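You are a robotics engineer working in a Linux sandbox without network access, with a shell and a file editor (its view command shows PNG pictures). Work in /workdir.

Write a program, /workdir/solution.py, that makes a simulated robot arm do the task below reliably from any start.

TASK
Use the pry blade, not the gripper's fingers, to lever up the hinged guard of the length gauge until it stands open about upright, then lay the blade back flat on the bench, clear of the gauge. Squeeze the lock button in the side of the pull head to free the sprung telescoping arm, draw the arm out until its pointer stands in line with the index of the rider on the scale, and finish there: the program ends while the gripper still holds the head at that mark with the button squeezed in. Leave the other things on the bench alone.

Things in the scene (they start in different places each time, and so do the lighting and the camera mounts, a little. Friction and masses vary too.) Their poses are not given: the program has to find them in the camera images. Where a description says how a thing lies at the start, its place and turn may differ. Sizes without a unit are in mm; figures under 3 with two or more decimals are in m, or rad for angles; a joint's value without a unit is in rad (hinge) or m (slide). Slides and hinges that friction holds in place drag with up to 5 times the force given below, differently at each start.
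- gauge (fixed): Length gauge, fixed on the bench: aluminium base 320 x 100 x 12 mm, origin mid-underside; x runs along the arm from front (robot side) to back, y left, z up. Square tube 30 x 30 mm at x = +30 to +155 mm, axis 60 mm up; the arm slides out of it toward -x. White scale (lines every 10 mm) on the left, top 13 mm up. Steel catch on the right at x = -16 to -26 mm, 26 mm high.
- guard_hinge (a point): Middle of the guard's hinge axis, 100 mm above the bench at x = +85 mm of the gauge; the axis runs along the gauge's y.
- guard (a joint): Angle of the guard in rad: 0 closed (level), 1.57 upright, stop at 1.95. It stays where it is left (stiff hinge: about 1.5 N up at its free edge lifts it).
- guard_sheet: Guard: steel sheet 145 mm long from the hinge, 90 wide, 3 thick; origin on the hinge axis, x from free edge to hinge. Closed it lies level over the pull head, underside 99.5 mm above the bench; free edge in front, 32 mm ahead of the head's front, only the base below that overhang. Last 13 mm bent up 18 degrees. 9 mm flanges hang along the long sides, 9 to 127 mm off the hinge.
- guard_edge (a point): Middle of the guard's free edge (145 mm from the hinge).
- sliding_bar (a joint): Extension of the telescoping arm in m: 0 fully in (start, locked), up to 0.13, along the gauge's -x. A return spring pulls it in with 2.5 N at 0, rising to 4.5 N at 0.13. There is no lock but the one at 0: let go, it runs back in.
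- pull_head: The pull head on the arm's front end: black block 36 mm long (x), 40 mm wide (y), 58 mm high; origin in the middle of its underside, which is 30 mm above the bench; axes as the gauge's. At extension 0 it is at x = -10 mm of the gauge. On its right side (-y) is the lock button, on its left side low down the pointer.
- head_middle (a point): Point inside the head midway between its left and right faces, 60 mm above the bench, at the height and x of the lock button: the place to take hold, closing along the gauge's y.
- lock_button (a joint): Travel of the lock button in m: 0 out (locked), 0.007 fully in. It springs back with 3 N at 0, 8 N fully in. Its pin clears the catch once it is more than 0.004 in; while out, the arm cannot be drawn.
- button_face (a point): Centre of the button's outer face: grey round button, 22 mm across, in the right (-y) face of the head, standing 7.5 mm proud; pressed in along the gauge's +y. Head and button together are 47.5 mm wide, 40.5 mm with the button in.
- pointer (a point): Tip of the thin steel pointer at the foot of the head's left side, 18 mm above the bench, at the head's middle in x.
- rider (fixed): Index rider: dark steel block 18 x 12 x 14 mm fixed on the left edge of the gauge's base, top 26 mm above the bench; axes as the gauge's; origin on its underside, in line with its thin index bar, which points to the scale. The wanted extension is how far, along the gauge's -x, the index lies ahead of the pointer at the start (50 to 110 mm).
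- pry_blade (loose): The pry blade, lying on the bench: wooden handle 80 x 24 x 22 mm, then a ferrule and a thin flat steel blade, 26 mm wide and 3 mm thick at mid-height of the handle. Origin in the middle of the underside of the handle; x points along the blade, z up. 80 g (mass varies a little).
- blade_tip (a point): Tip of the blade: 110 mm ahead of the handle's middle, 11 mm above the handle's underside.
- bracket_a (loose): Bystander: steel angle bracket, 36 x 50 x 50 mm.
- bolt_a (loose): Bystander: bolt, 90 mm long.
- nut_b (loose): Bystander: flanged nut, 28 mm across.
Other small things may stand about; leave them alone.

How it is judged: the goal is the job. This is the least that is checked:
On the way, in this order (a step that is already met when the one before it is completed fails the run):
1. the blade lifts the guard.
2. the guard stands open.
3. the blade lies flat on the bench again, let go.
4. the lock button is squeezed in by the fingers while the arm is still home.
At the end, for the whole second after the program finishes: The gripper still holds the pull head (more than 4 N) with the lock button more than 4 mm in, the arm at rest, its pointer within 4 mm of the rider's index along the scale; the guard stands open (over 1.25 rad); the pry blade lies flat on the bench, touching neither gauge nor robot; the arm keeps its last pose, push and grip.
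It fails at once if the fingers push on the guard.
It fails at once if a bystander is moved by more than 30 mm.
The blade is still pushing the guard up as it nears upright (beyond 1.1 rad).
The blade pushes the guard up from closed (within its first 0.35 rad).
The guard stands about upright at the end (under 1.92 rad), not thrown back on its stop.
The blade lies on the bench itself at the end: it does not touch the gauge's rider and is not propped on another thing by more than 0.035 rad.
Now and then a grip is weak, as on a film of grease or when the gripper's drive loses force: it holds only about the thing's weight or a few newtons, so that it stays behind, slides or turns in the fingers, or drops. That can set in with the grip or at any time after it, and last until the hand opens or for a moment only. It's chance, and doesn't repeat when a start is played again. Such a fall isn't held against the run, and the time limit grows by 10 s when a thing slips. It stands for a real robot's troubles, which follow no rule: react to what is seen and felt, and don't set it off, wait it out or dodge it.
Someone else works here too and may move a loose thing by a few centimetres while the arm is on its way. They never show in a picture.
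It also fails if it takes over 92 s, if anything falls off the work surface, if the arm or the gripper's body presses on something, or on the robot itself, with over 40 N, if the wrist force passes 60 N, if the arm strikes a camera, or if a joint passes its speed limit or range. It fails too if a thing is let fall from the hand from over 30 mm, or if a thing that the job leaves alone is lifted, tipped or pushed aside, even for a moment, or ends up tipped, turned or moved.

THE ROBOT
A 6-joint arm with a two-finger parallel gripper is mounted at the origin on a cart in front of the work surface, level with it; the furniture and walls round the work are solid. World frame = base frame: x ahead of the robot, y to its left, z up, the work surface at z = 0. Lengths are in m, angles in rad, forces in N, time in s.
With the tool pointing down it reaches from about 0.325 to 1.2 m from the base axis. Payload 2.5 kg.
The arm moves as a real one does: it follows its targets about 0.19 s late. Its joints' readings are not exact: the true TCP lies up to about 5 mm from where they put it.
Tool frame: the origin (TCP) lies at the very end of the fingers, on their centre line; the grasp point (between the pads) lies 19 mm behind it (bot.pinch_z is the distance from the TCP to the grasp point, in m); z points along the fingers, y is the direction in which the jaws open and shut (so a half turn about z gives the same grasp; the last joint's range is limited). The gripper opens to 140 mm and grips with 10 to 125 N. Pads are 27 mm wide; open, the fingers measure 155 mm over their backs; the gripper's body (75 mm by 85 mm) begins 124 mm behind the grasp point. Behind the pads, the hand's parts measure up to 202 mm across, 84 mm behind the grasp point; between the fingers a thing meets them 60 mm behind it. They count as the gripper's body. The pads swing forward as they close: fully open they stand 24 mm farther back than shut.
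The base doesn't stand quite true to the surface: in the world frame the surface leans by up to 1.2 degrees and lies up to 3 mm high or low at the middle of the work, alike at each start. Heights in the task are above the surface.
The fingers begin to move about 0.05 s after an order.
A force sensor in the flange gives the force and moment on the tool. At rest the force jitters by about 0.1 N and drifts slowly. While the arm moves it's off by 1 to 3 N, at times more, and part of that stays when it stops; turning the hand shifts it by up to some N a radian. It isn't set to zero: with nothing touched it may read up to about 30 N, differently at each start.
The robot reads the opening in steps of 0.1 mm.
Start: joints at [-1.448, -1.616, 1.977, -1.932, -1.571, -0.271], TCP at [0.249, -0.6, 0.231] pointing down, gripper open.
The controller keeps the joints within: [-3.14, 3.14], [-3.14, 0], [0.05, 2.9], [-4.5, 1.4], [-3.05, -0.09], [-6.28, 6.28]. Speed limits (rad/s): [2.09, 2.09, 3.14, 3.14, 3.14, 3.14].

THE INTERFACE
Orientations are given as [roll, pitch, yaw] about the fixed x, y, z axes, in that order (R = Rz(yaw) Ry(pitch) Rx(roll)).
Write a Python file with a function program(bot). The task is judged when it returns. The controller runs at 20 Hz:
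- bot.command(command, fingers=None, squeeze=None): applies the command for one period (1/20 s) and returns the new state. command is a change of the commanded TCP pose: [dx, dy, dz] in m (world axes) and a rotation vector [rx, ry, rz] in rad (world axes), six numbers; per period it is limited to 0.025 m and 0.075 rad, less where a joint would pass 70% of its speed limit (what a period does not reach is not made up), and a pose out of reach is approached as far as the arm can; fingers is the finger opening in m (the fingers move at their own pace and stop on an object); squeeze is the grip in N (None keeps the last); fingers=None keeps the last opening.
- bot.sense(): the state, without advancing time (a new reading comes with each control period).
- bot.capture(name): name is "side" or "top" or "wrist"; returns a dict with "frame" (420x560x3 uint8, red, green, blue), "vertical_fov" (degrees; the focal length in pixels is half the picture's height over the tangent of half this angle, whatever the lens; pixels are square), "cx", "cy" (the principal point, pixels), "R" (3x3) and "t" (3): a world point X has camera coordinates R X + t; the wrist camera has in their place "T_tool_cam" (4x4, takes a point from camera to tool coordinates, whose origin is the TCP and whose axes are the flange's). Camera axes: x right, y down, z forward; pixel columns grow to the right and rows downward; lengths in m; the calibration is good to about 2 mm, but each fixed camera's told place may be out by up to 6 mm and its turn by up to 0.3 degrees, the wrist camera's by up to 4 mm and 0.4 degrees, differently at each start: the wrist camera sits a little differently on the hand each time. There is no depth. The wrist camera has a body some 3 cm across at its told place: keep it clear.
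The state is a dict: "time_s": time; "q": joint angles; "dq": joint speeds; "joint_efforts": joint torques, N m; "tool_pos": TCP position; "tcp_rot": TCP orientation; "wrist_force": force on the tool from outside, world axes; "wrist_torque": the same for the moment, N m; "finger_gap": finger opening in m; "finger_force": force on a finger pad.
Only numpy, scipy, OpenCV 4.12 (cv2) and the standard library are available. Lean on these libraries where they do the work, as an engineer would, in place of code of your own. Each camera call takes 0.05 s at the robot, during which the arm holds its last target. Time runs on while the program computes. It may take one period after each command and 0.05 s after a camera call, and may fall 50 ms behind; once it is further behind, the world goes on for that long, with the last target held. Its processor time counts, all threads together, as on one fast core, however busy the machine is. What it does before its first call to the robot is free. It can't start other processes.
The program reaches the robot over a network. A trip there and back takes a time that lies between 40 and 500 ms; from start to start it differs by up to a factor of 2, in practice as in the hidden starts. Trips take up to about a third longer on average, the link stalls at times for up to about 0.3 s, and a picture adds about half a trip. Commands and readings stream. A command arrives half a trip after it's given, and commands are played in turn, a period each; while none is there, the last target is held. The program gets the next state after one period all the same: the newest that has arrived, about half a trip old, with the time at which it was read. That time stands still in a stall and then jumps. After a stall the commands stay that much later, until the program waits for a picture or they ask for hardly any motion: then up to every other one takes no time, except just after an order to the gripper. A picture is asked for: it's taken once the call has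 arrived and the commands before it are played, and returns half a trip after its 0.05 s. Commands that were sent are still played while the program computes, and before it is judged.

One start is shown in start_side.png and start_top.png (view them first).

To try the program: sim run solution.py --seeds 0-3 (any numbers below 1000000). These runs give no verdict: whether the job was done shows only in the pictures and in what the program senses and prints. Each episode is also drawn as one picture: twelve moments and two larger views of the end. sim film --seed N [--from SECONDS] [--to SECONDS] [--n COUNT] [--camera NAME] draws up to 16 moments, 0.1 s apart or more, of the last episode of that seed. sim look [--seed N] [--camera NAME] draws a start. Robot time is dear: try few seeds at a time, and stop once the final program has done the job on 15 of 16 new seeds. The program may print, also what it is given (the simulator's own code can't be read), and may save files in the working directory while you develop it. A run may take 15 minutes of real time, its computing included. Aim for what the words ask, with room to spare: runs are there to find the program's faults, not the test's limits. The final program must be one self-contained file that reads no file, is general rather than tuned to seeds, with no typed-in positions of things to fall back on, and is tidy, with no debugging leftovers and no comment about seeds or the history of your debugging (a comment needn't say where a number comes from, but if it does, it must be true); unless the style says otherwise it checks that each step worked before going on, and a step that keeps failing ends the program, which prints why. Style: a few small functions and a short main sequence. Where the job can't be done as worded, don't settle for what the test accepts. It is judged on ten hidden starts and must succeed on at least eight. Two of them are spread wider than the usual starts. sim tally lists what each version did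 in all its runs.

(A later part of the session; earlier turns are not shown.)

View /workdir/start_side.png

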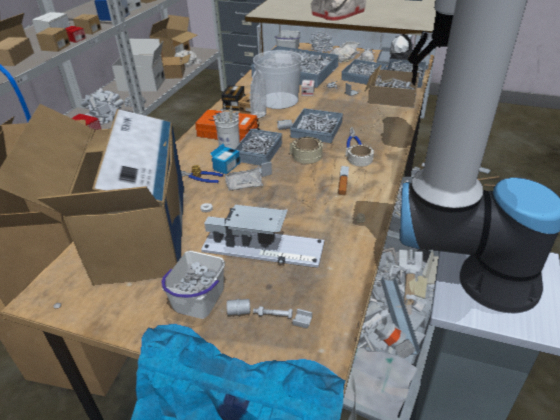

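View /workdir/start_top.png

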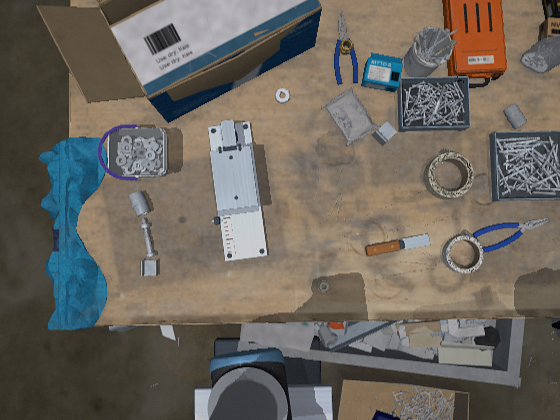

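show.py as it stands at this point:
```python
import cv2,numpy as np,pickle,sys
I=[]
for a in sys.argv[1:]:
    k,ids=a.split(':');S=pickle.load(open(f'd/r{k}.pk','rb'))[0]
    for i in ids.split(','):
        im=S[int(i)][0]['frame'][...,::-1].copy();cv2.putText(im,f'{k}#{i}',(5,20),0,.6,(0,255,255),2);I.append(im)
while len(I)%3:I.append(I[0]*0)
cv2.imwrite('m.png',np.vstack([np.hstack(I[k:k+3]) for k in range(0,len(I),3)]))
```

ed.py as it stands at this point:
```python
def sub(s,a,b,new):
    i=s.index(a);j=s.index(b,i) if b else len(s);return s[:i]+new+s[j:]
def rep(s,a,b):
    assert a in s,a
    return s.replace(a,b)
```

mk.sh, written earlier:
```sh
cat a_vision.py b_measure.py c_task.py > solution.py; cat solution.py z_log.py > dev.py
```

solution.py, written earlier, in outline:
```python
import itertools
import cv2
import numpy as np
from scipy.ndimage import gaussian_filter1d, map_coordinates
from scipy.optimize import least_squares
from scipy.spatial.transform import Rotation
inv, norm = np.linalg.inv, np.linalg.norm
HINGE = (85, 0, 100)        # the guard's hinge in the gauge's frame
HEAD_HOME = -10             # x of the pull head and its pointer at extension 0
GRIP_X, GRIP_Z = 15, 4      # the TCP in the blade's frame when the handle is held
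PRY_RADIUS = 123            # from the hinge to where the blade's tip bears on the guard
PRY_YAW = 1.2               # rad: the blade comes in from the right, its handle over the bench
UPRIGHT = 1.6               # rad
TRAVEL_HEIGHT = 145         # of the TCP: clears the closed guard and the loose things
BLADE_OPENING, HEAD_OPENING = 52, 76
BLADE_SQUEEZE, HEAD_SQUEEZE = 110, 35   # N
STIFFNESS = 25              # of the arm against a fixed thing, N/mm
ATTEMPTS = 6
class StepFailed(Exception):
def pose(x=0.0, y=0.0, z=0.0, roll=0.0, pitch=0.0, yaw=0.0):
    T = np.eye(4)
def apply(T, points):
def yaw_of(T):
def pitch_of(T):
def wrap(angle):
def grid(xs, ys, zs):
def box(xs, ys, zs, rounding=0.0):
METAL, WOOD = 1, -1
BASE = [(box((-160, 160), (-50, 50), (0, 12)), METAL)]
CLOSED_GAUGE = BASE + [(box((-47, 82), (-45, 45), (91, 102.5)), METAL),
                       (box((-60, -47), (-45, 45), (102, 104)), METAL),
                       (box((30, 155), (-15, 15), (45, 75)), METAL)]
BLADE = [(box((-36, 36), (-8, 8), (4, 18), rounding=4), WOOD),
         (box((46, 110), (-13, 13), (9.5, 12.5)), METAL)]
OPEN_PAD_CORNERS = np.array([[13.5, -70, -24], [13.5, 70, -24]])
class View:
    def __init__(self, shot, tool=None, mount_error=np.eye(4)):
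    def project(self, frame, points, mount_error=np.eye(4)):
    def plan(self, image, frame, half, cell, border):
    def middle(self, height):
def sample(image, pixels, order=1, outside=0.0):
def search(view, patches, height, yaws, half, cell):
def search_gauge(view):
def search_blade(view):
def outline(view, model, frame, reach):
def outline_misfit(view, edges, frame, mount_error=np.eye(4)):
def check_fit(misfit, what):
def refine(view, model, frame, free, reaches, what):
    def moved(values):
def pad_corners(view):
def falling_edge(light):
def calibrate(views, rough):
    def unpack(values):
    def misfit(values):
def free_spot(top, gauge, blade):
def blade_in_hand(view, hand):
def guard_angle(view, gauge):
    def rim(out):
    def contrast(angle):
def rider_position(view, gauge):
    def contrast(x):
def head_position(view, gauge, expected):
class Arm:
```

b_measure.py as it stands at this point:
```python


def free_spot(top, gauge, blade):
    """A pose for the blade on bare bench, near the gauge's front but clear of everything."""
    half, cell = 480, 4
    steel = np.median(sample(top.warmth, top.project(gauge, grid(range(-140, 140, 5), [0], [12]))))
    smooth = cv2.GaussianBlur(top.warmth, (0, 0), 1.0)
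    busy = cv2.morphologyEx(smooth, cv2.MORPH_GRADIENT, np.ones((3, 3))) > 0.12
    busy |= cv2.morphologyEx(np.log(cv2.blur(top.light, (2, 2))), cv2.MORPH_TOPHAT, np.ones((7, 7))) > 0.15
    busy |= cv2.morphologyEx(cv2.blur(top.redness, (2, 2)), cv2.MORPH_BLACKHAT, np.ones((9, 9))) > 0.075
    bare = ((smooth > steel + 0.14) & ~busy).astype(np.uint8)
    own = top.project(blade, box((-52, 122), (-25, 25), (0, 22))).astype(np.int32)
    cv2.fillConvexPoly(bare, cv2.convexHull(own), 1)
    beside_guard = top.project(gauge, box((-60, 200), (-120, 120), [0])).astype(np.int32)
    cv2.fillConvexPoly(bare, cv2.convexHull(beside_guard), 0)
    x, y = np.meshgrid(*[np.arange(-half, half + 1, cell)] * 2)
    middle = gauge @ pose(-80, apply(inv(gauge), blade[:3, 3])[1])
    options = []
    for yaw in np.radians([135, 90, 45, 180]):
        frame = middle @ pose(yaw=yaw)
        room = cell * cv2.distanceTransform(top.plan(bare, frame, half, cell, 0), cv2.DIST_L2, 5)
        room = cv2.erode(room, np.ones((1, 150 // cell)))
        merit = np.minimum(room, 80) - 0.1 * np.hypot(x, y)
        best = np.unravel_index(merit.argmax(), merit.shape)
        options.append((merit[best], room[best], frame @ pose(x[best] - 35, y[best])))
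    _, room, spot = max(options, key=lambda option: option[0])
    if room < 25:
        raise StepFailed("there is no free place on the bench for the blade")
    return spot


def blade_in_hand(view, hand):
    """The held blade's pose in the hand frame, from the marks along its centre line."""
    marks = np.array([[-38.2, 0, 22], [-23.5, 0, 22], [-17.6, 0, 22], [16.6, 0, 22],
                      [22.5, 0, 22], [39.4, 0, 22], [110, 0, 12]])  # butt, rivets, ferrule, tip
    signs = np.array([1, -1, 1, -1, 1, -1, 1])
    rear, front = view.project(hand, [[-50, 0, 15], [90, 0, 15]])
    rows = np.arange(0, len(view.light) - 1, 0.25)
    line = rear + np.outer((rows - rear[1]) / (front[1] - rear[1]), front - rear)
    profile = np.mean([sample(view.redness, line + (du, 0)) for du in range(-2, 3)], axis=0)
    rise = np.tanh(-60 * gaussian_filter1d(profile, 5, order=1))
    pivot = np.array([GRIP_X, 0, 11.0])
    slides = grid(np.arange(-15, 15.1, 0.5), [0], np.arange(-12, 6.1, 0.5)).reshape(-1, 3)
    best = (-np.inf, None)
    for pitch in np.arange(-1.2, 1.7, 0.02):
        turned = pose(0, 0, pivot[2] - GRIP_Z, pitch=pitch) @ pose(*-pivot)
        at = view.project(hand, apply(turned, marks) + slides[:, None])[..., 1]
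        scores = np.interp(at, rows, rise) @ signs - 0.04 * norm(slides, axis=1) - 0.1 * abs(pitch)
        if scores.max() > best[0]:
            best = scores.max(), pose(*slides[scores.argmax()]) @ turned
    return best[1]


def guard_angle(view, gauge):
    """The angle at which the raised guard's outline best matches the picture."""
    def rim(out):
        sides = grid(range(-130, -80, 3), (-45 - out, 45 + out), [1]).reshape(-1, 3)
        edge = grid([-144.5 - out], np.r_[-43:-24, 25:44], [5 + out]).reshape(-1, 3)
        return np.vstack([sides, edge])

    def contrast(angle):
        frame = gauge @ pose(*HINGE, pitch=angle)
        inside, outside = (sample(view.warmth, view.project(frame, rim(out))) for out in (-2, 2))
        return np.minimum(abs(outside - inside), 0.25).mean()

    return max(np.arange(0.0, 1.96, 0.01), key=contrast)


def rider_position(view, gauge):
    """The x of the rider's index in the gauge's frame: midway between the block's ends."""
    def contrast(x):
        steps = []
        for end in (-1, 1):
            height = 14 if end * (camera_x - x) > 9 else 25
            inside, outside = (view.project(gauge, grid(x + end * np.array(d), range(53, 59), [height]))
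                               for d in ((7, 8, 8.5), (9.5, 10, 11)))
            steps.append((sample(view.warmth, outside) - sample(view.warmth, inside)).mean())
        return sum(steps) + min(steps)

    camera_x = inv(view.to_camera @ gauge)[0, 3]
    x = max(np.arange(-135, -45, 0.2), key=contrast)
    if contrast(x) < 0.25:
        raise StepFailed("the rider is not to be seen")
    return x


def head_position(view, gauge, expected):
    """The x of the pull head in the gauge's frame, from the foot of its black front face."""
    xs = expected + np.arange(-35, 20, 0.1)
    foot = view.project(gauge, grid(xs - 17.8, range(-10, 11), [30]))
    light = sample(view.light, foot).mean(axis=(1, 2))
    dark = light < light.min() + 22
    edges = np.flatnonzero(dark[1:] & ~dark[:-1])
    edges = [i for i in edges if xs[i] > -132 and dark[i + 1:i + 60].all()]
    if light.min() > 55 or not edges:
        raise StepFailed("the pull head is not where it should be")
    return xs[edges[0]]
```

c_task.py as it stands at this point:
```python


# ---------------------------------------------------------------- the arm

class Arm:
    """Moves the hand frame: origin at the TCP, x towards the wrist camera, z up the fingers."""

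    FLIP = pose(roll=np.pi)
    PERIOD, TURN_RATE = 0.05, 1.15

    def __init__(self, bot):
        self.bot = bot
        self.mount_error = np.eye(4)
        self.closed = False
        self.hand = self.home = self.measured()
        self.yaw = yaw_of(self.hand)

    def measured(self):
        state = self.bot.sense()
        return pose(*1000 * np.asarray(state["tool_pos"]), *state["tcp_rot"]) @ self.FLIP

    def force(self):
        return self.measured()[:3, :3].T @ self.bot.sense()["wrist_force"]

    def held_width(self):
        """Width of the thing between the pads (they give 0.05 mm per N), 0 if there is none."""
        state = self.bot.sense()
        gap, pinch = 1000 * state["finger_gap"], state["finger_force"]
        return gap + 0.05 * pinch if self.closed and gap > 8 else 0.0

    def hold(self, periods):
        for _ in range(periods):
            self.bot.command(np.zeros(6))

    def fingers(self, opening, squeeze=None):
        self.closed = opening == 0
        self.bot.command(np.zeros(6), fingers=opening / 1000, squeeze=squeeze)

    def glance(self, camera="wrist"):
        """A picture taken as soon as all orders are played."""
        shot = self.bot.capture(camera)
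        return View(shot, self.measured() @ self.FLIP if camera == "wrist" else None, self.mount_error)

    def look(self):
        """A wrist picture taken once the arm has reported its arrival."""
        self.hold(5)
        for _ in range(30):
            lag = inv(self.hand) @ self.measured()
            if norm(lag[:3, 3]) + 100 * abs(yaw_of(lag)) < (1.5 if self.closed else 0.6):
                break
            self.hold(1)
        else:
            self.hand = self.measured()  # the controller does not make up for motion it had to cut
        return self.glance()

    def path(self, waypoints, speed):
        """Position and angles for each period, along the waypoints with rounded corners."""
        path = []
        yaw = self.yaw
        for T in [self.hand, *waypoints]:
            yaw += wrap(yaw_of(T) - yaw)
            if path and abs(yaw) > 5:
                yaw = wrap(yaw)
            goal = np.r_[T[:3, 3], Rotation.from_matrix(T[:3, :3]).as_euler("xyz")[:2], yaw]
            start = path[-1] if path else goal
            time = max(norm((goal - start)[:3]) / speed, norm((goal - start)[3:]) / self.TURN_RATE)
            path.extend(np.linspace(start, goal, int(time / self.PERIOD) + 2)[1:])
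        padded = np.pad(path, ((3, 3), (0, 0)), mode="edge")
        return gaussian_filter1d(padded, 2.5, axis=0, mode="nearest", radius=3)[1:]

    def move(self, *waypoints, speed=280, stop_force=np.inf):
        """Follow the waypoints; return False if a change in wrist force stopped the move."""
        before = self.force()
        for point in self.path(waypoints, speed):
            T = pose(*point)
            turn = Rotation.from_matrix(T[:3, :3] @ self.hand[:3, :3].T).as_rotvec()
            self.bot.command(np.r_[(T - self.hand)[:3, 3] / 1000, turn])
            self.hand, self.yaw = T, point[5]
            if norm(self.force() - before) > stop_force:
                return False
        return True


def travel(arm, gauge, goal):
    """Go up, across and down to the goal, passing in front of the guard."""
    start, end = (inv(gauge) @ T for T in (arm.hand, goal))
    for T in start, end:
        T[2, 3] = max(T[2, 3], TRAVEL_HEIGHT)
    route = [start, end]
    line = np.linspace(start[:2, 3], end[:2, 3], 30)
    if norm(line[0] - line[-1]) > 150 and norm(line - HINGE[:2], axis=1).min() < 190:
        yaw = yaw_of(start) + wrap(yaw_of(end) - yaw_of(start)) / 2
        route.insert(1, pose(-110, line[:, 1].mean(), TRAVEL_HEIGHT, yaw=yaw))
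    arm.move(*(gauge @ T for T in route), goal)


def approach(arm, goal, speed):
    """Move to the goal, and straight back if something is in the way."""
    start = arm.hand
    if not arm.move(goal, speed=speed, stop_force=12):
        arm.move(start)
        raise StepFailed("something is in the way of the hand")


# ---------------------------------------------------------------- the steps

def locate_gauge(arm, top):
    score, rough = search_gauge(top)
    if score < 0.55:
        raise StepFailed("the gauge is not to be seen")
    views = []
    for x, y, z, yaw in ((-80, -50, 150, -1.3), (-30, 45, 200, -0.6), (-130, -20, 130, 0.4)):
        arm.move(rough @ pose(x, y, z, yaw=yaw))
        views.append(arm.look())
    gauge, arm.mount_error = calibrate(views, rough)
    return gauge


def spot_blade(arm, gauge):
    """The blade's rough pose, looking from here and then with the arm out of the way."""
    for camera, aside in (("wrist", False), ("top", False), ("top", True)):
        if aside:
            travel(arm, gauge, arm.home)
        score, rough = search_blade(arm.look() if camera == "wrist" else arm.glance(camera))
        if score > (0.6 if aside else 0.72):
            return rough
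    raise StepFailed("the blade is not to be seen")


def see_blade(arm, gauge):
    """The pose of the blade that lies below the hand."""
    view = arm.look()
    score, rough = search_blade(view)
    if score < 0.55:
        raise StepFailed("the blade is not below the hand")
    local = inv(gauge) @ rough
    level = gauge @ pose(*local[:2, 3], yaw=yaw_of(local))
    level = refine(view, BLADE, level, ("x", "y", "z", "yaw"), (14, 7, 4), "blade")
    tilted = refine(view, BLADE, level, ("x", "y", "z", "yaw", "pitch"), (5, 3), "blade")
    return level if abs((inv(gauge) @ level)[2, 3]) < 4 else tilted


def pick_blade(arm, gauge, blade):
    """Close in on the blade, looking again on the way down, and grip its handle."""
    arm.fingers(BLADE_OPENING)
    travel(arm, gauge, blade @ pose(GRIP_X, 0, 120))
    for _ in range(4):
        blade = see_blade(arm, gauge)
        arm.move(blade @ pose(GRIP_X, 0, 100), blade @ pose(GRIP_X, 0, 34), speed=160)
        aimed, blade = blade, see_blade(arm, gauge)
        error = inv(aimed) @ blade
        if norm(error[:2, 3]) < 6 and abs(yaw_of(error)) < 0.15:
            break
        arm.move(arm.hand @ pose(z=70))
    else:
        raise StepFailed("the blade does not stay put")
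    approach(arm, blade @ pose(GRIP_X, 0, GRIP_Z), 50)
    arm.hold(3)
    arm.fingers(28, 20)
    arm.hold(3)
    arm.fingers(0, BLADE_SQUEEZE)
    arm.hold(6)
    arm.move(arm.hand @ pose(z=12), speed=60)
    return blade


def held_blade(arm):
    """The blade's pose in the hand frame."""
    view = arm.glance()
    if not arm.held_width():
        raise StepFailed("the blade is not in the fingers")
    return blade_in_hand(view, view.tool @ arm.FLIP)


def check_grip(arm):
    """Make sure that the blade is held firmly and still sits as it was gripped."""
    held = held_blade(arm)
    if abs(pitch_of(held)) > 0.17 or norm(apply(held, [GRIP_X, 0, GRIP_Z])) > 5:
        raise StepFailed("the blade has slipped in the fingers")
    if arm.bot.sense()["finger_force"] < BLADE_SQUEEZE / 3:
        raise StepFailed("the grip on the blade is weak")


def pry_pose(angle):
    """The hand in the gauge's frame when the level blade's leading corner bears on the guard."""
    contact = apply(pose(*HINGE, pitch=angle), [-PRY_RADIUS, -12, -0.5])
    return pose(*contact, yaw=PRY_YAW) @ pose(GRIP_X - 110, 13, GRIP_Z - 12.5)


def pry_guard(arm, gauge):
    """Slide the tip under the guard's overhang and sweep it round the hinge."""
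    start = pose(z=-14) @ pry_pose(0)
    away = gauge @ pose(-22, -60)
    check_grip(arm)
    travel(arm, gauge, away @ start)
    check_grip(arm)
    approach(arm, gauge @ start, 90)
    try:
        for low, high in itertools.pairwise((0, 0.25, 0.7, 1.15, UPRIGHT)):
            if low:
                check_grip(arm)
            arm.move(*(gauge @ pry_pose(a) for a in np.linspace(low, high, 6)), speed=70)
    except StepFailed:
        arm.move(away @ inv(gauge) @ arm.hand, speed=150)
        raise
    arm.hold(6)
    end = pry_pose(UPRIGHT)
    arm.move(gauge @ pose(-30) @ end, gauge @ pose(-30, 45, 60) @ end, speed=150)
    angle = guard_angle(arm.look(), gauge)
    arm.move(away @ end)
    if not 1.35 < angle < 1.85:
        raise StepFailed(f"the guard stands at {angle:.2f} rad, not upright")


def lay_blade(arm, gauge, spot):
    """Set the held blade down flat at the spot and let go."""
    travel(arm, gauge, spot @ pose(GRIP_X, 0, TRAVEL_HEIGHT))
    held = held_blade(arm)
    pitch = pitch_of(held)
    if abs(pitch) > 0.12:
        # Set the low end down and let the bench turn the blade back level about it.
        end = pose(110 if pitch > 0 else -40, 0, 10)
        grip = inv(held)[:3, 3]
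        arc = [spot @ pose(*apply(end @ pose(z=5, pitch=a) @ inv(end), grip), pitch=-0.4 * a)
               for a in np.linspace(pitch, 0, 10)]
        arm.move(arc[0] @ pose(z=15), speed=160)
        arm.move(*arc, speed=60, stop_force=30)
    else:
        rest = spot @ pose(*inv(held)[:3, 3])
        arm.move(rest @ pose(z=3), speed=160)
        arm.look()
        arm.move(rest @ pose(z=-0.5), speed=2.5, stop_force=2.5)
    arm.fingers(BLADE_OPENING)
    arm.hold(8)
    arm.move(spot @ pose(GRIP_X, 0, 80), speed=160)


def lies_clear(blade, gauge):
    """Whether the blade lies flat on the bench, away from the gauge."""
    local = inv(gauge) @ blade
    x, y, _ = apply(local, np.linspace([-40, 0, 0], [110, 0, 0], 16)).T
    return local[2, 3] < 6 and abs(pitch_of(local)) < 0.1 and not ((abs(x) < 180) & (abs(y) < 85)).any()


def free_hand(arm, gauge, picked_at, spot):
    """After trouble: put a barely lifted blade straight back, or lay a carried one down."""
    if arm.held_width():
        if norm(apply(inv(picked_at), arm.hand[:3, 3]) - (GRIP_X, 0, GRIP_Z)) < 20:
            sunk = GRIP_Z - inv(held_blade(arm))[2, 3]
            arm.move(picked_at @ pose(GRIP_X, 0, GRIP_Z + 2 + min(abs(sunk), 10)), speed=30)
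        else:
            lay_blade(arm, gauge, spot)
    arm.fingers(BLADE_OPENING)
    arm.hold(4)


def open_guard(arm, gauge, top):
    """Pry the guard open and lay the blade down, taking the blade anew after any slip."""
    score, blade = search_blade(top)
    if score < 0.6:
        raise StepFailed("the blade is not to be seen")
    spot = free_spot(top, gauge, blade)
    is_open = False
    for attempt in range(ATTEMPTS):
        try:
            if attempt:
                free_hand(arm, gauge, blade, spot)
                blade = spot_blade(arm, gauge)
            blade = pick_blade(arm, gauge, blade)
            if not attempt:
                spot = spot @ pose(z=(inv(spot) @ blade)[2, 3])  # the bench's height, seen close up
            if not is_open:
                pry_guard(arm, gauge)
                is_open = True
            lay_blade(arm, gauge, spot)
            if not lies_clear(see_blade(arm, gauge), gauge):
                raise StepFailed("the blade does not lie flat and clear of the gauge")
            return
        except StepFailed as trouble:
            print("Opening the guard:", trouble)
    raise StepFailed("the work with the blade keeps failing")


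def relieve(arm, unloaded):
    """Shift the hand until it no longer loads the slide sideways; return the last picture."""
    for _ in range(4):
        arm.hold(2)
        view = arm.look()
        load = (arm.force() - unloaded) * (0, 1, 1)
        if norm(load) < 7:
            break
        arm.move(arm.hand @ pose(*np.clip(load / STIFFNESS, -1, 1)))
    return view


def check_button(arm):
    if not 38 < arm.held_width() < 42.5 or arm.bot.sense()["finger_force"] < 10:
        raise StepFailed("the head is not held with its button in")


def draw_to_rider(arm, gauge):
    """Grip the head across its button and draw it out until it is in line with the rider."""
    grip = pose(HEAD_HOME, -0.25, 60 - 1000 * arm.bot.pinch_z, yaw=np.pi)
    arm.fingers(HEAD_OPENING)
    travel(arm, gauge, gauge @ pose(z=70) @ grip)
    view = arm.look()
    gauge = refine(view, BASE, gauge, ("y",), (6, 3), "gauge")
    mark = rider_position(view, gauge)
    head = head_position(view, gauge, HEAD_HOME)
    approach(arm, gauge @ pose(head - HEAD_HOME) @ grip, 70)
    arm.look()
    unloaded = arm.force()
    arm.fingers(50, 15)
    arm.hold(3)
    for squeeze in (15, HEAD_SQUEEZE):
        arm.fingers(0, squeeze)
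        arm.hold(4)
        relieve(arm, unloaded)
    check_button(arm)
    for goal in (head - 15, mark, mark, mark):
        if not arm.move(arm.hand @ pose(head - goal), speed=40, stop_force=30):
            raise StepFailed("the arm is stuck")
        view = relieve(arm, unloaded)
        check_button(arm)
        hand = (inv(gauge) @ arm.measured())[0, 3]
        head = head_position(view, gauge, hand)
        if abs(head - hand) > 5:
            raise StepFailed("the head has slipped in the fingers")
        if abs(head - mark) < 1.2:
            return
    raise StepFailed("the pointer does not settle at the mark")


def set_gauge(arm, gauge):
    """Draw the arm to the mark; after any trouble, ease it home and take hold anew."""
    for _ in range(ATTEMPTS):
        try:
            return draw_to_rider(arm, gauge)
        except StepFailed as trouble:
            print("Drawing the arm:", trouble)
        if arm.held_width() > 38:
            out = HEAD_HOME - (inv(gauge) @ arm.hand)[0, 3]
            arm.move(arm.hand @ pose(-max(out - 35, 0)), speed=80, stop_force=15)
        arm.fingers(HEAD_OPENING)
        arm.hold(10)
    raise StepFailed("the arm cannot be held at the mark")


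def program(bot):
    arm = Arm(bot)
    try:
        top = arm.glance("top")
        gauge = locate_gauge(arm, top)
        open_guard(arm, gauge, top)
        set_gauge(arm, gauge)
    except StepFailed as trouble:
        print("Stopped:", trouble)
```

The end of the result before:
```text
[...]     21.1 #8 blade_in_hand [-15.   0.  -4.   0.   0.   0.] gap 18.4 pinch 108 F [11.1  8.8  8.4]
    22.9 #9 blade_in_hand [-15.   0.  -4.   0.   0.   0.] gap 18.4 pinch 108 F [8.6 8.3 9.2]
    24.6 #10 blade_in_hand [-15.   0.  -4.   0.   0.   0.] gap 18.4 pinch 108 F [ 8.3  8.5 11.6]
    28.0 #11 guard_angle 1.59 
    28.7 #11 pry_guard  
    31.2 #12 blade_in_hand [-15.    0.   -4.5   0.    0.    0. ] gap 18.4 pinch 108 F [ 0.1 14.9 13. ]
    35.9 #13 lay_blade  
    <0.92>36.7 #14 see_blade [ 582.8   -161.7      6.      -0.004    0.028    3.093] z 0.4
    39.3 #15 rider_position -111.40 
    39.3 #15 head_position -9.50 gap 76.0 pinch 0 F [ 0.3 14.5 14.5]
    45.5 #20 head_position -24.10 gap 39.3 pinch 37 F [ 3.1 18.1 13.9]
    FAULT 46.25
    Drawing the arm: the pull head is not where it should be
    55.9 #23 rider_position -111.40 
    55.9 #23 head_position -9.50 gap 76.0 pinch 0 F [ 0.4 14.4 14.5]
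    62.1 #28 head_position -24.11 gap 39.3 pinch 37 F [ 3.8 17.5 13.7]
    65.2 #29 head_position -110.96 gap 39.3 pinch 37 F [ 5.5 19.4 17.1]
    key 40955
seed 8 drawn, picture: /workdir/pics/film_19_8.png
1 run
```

```bash
cd /workdir; python3 show.py 9651:11,12,13 11504:14,15,20,25 40955:21,22
```

View /workdir/m.png

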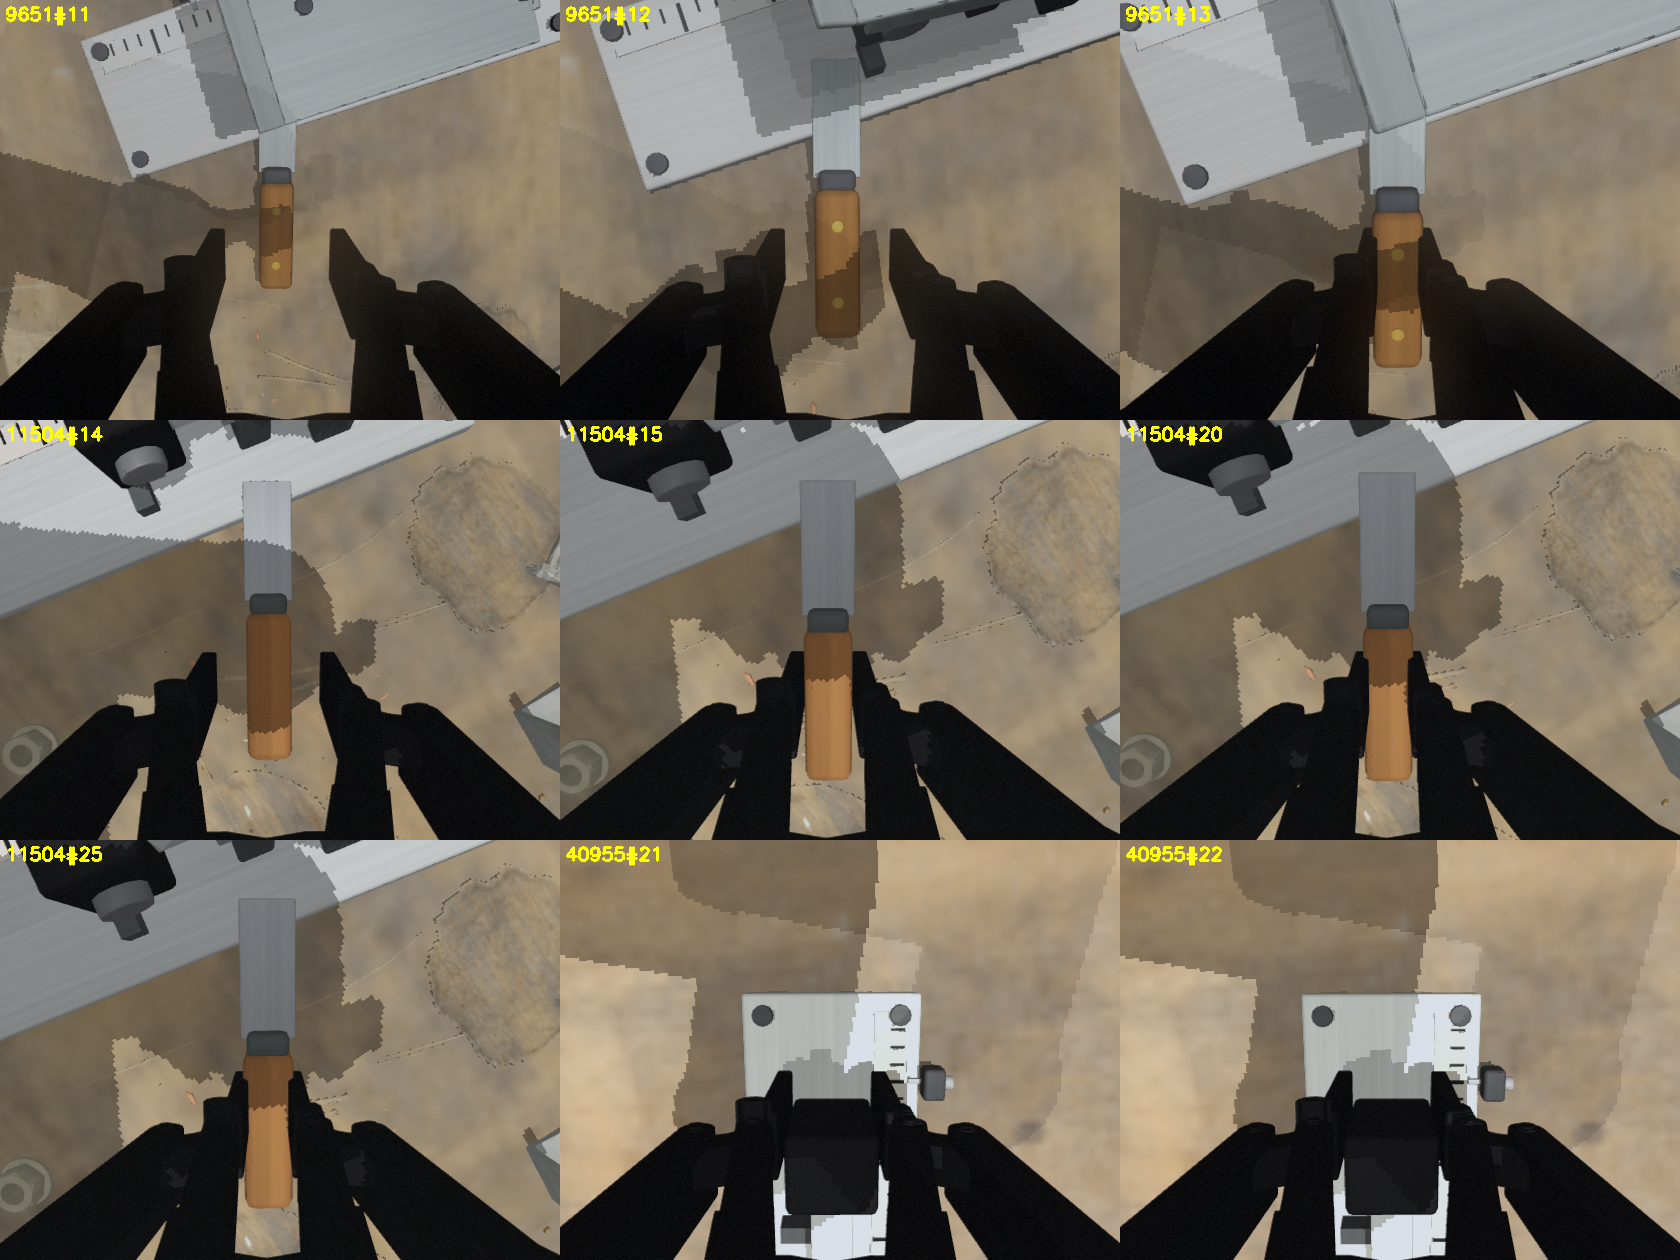

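```bash
cd /workdir; python3 - <<'E'
from ed import *
s=open('b_measure.py').read()
s=sub(s,"def blade_in_hand","def guard_angle",'''def blade_in_hand(view, hand):
    """The held blade's pose in the hand frame, from the edges across its centre line."""
    rear, front = view.project(hand, [[-50, 0, 15], [90, 0, 15]])
    rows = np.arange(0, len(view.light) - 1, 0.25)
    line = rear + np.outer((rows - rear[1]) / (front[1] - rear[1]), front - rear)

    def rise(image, gain):
        profile = np.mean([sample(image, line + (du, 0)) for du in range(-2, 3)], axis=0)
        return np.tanh(-gain * gaussian_filter1d(profile, 5, order=1))

    red, bright = rise(view.redness, 60), rise(np.log(view.light), 30)
    marks = [(-38.2, 22, red), (39.4, 22, -red),                                    # handle
             (-23.5, 22, -red), (-17.6, 22, red), (16.6, 22, -red), (22.5, 22, red),  # rivets
             (50.5, 18, bright), (110, 12, np.maximum(red, abs(bright)))]           # ferrule, tip
    points = [(x, 0, z) for x, z, _ in marks]
    slides = grid(np.arange(-15, 15.1, 0.5), [0], np.arange(-12, 6.1, 0.5)).reshape(-1, 3)
    best = (-np.inf, None)
    for pitch in np.arange(-1.2, 1.7, 0.02):
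        turned = pose(0, 0, 11 - GRIP_Z, pitch=pitch) @ pose(-GRIP_X, 0, -11)
        at = view.project(hand, apply(turned, points) + slides[:, None])[..., 1]
        scores = sum(np.interp(row, rows, mark[2]) for row, mark in zip(at.T, marks))
        scores -= 0.04 * norm(slides, axis=1) + min(abs(pitch), 0.4)
        if scores.max() > best[0]:
            best = scores.max(), pose(*slides[scores.argmax()]) @ turned
    return best[1]


''')
open('b_measure.py','w').write(s)
s=open('c_task.py').read()
s=sub(s,"    tilted = refine","def pick_blade",'''    height = (inv(gauge) @ level)[2, 3]
    if height > 6:  # it lies on top of something
        return refine(view, BLADE, level, ("x", "y", "z", "yaw", "pitch"), (5, 3), "blade")
    if height < -2:  # it cannot lie below the bench
        return refine(view, BLADE, level @ pose(z=-2 - height), ("x", "y", "yaw"), (4,), "blade")
    return level


''')
s=rep(s,"    arm.fingers(BLADE_OPENING)\n    travel(arm, gauge, blade","    travel(arm, gauge, blade")
s=rep(s,"        blade = see_blade(arm, gauge)\n","        blade = see_blade(arm, gauge)\n        arm.fingers(BLADE_OPENING)\n        arm.hold(4)\n")
s=rep(s,"    arm.move(arm.hand @ pose(z=12), speed=60)\n",'''    arm.glance()
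    if 20 < arm.held_width() < 22.8:  # across its 22 mm side, so it stands on edge: tip it over
        arm.fingers(BLADE_OPENING)
        arm.hold(6)
        arm.move(blade @ pose(GRIP_X, 0, 19), blade @ pose(GRIP_X, 30, 19), speed=30, stop_force=12)
        arm.move(arm.hand @ pose(z=70))
        raise StepFailed("the blade stood on its edge")
    arm.move(arm.hand @ pose(z=12), speed=60)
''')
s=rep(s,"abs(yaw) > 5:","abs(yaw) > 4.8:")
s=rep(s,"    for goal in (head - 15","    slips = []\n    for goal in (head - 15")
s=rep(s,"        if abs(head - hand) > 5:","        slips.append(head - hand)\n        if abs(slips[-1]) > 4:")
s=rep(s,"if abs(head - mark) < 1.2:","if abs(head - mark) < 1.2 and np.ptp(slips[-2:]) < 1:")
open('c_task.py','w').write(s)
E
sh mk.sh; cat > t5.py <<'E'
from solution import *
import pickle,glob,time
np.set_printoptions(precision=2,suppress=True,linewidth=190)
tp=lambda s:pose(*s['tool_pos']*1000,*s['tcp_rot'])
d=lambda h:np.r_[apply(h,[15,0,4])[[0,2]],pitch_of(h)]
for f in sorted(glob.glob('d/r*.pk')):
    S,C=pickle.load(open(f,'rb'));o=[];fe=None
    for n,i,a,r in C:
        if n=='blade_in_hand':
            v=View(S[i][0],tp(S[i][1]),C[0][3][1]);h=blade_in_hand(v,*a);q=d(h)
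            if fe is None:
                xs=np.arange(44,58,.1);fe=xs[gaussian_filter1d(np.log(sample(v.light,v.project(a[0]@r,grid(xs,[0],[18]))).ravel()),5,order=1).argmax()]
            o.append(f'#{i}{q}' if norm(q[:2])>1.6 or abs(q[2])>.05 else '.')
    print(f,round(fe,1),*o)
E
python3 t5.py
cat dev.py - > f_S.py <<'E'
_pry=pry_guard;_once=[]
def pry_guard(arm,gauge):
    if not _once:
        _once.append(1);h=arm.hand
        arm.move(h@pose(z=110));arm.move(h@pose(z=110,roll=1.2));arm.move(h@pose(z=45,roll=1.2));arm.hold(8);arm.fingers(34);arm.hold(5)
        arm.move(h@pose(z=45,roll=1.2)@pose(z=60),speed=450);arm.move(h@pose(z=130))
        raise StepFailed('harness dropped it')
    return _pry(arm,gauge)
E
sim run f_S.py --seeds 3 | grep -v -e relieve -e free_spot
```

```text
d/r11504.pk 50.6 . . . . . #15[ 1.5 -5.5  0. ] #16[ 1.64 -8.5  -0.02] #20[ 4.14  0.   -0.02] #21[ 4.14  0.   -0.02] #25[ 1.14  1.5  -0.02] . #27[ 1.14  1.5  -0.02] . #29[ 1.14  1.5  -0.02] .
d/r14422.pk 50.6 . . . #9[-8.11  1.23  0.46] #10[-9.07 -2.7   0.62] . . . . . . .
d/r17021.pk 50.5 . . . . . .
d/r1977.pk 50.7 . . . . . . .
d/r35139.pk 50.5 . . . . . . .
d/r40326.pk 50.6 . . . . #10[-0.64 -1.5   0.02] . .
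d/r40955.pk 50.4 . . . . #10[-0.64 -1.5   0.02] .
d/r42598.pk 50.4 . . . . #11[-0.64 -1.5   0.02] . .
d/r44953.pk 50.4 . . . . . . . .
d/r62142.pk 50.6 . . . . . . .
d/r65814.pk 50.7 . . . . . .
d/r65913.pk 50.6 . . . . . . .
d/r67532.pk 50.6 #7[ -0. -11.   0.] . . #18[11.98  5.07 -0.14]
d/r69399.pk 50.5 . . . . . .
d/r9651.pk 50.7 . . . . #14[1.  2.5 0. ] #15[ 1.64  3.5  -0.02] #16[ 2.14  5.   -0.02] #17[1.  2.5 0. ] #19[1.  2.5 0. ]
seed 3: ran (35.3 s, 1.43 s of it while the program computed)
  peaks (forces smoothed over 0.04 s; joint_speed as a share of its limit): {'wrist_N': 17.82, 'joint_speed': 0.54}; upsets: ['pry_blade was moved 25 mm at 1.7 s']
  printed:
    8.1 #3 calibrate [571.2    -8.6     5.8     0.001  -0.027   0.06 ] [-1.6   -0.6   -1.4   -0.003 -0.001 -0.009] 
    <0.96>11.2 #4 see_blade [ 471.6   -224.4      3.       0.027   -0.006   -1.261] z 0.4
    <0.95>13.4 #5 see_blade [ 471.6   -224.4      2.5      0.027   -0.006   -1.261] z -0.1
    Opening the guard: harness dropped it
    <0.87><0.85>Opening the guard: the outline of the blade does not match the picture
    <0.86><0.86>Opening the guard: the outline of the blade does not match the picture
    <0.86><0.86>Opening the guard: the outline of the blade does not match the picture
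    <0.86><0.86>Opening the guard: the outline of the blade does not match the picture
    <0.86><0.86>Opening the guard: the outline of the blade does not match the picture
    Stopped: the work with the blade keeps failing
    key 62405
seed 3 drawn, picture: /workdir/pics/film_20_3.png
1 run
```

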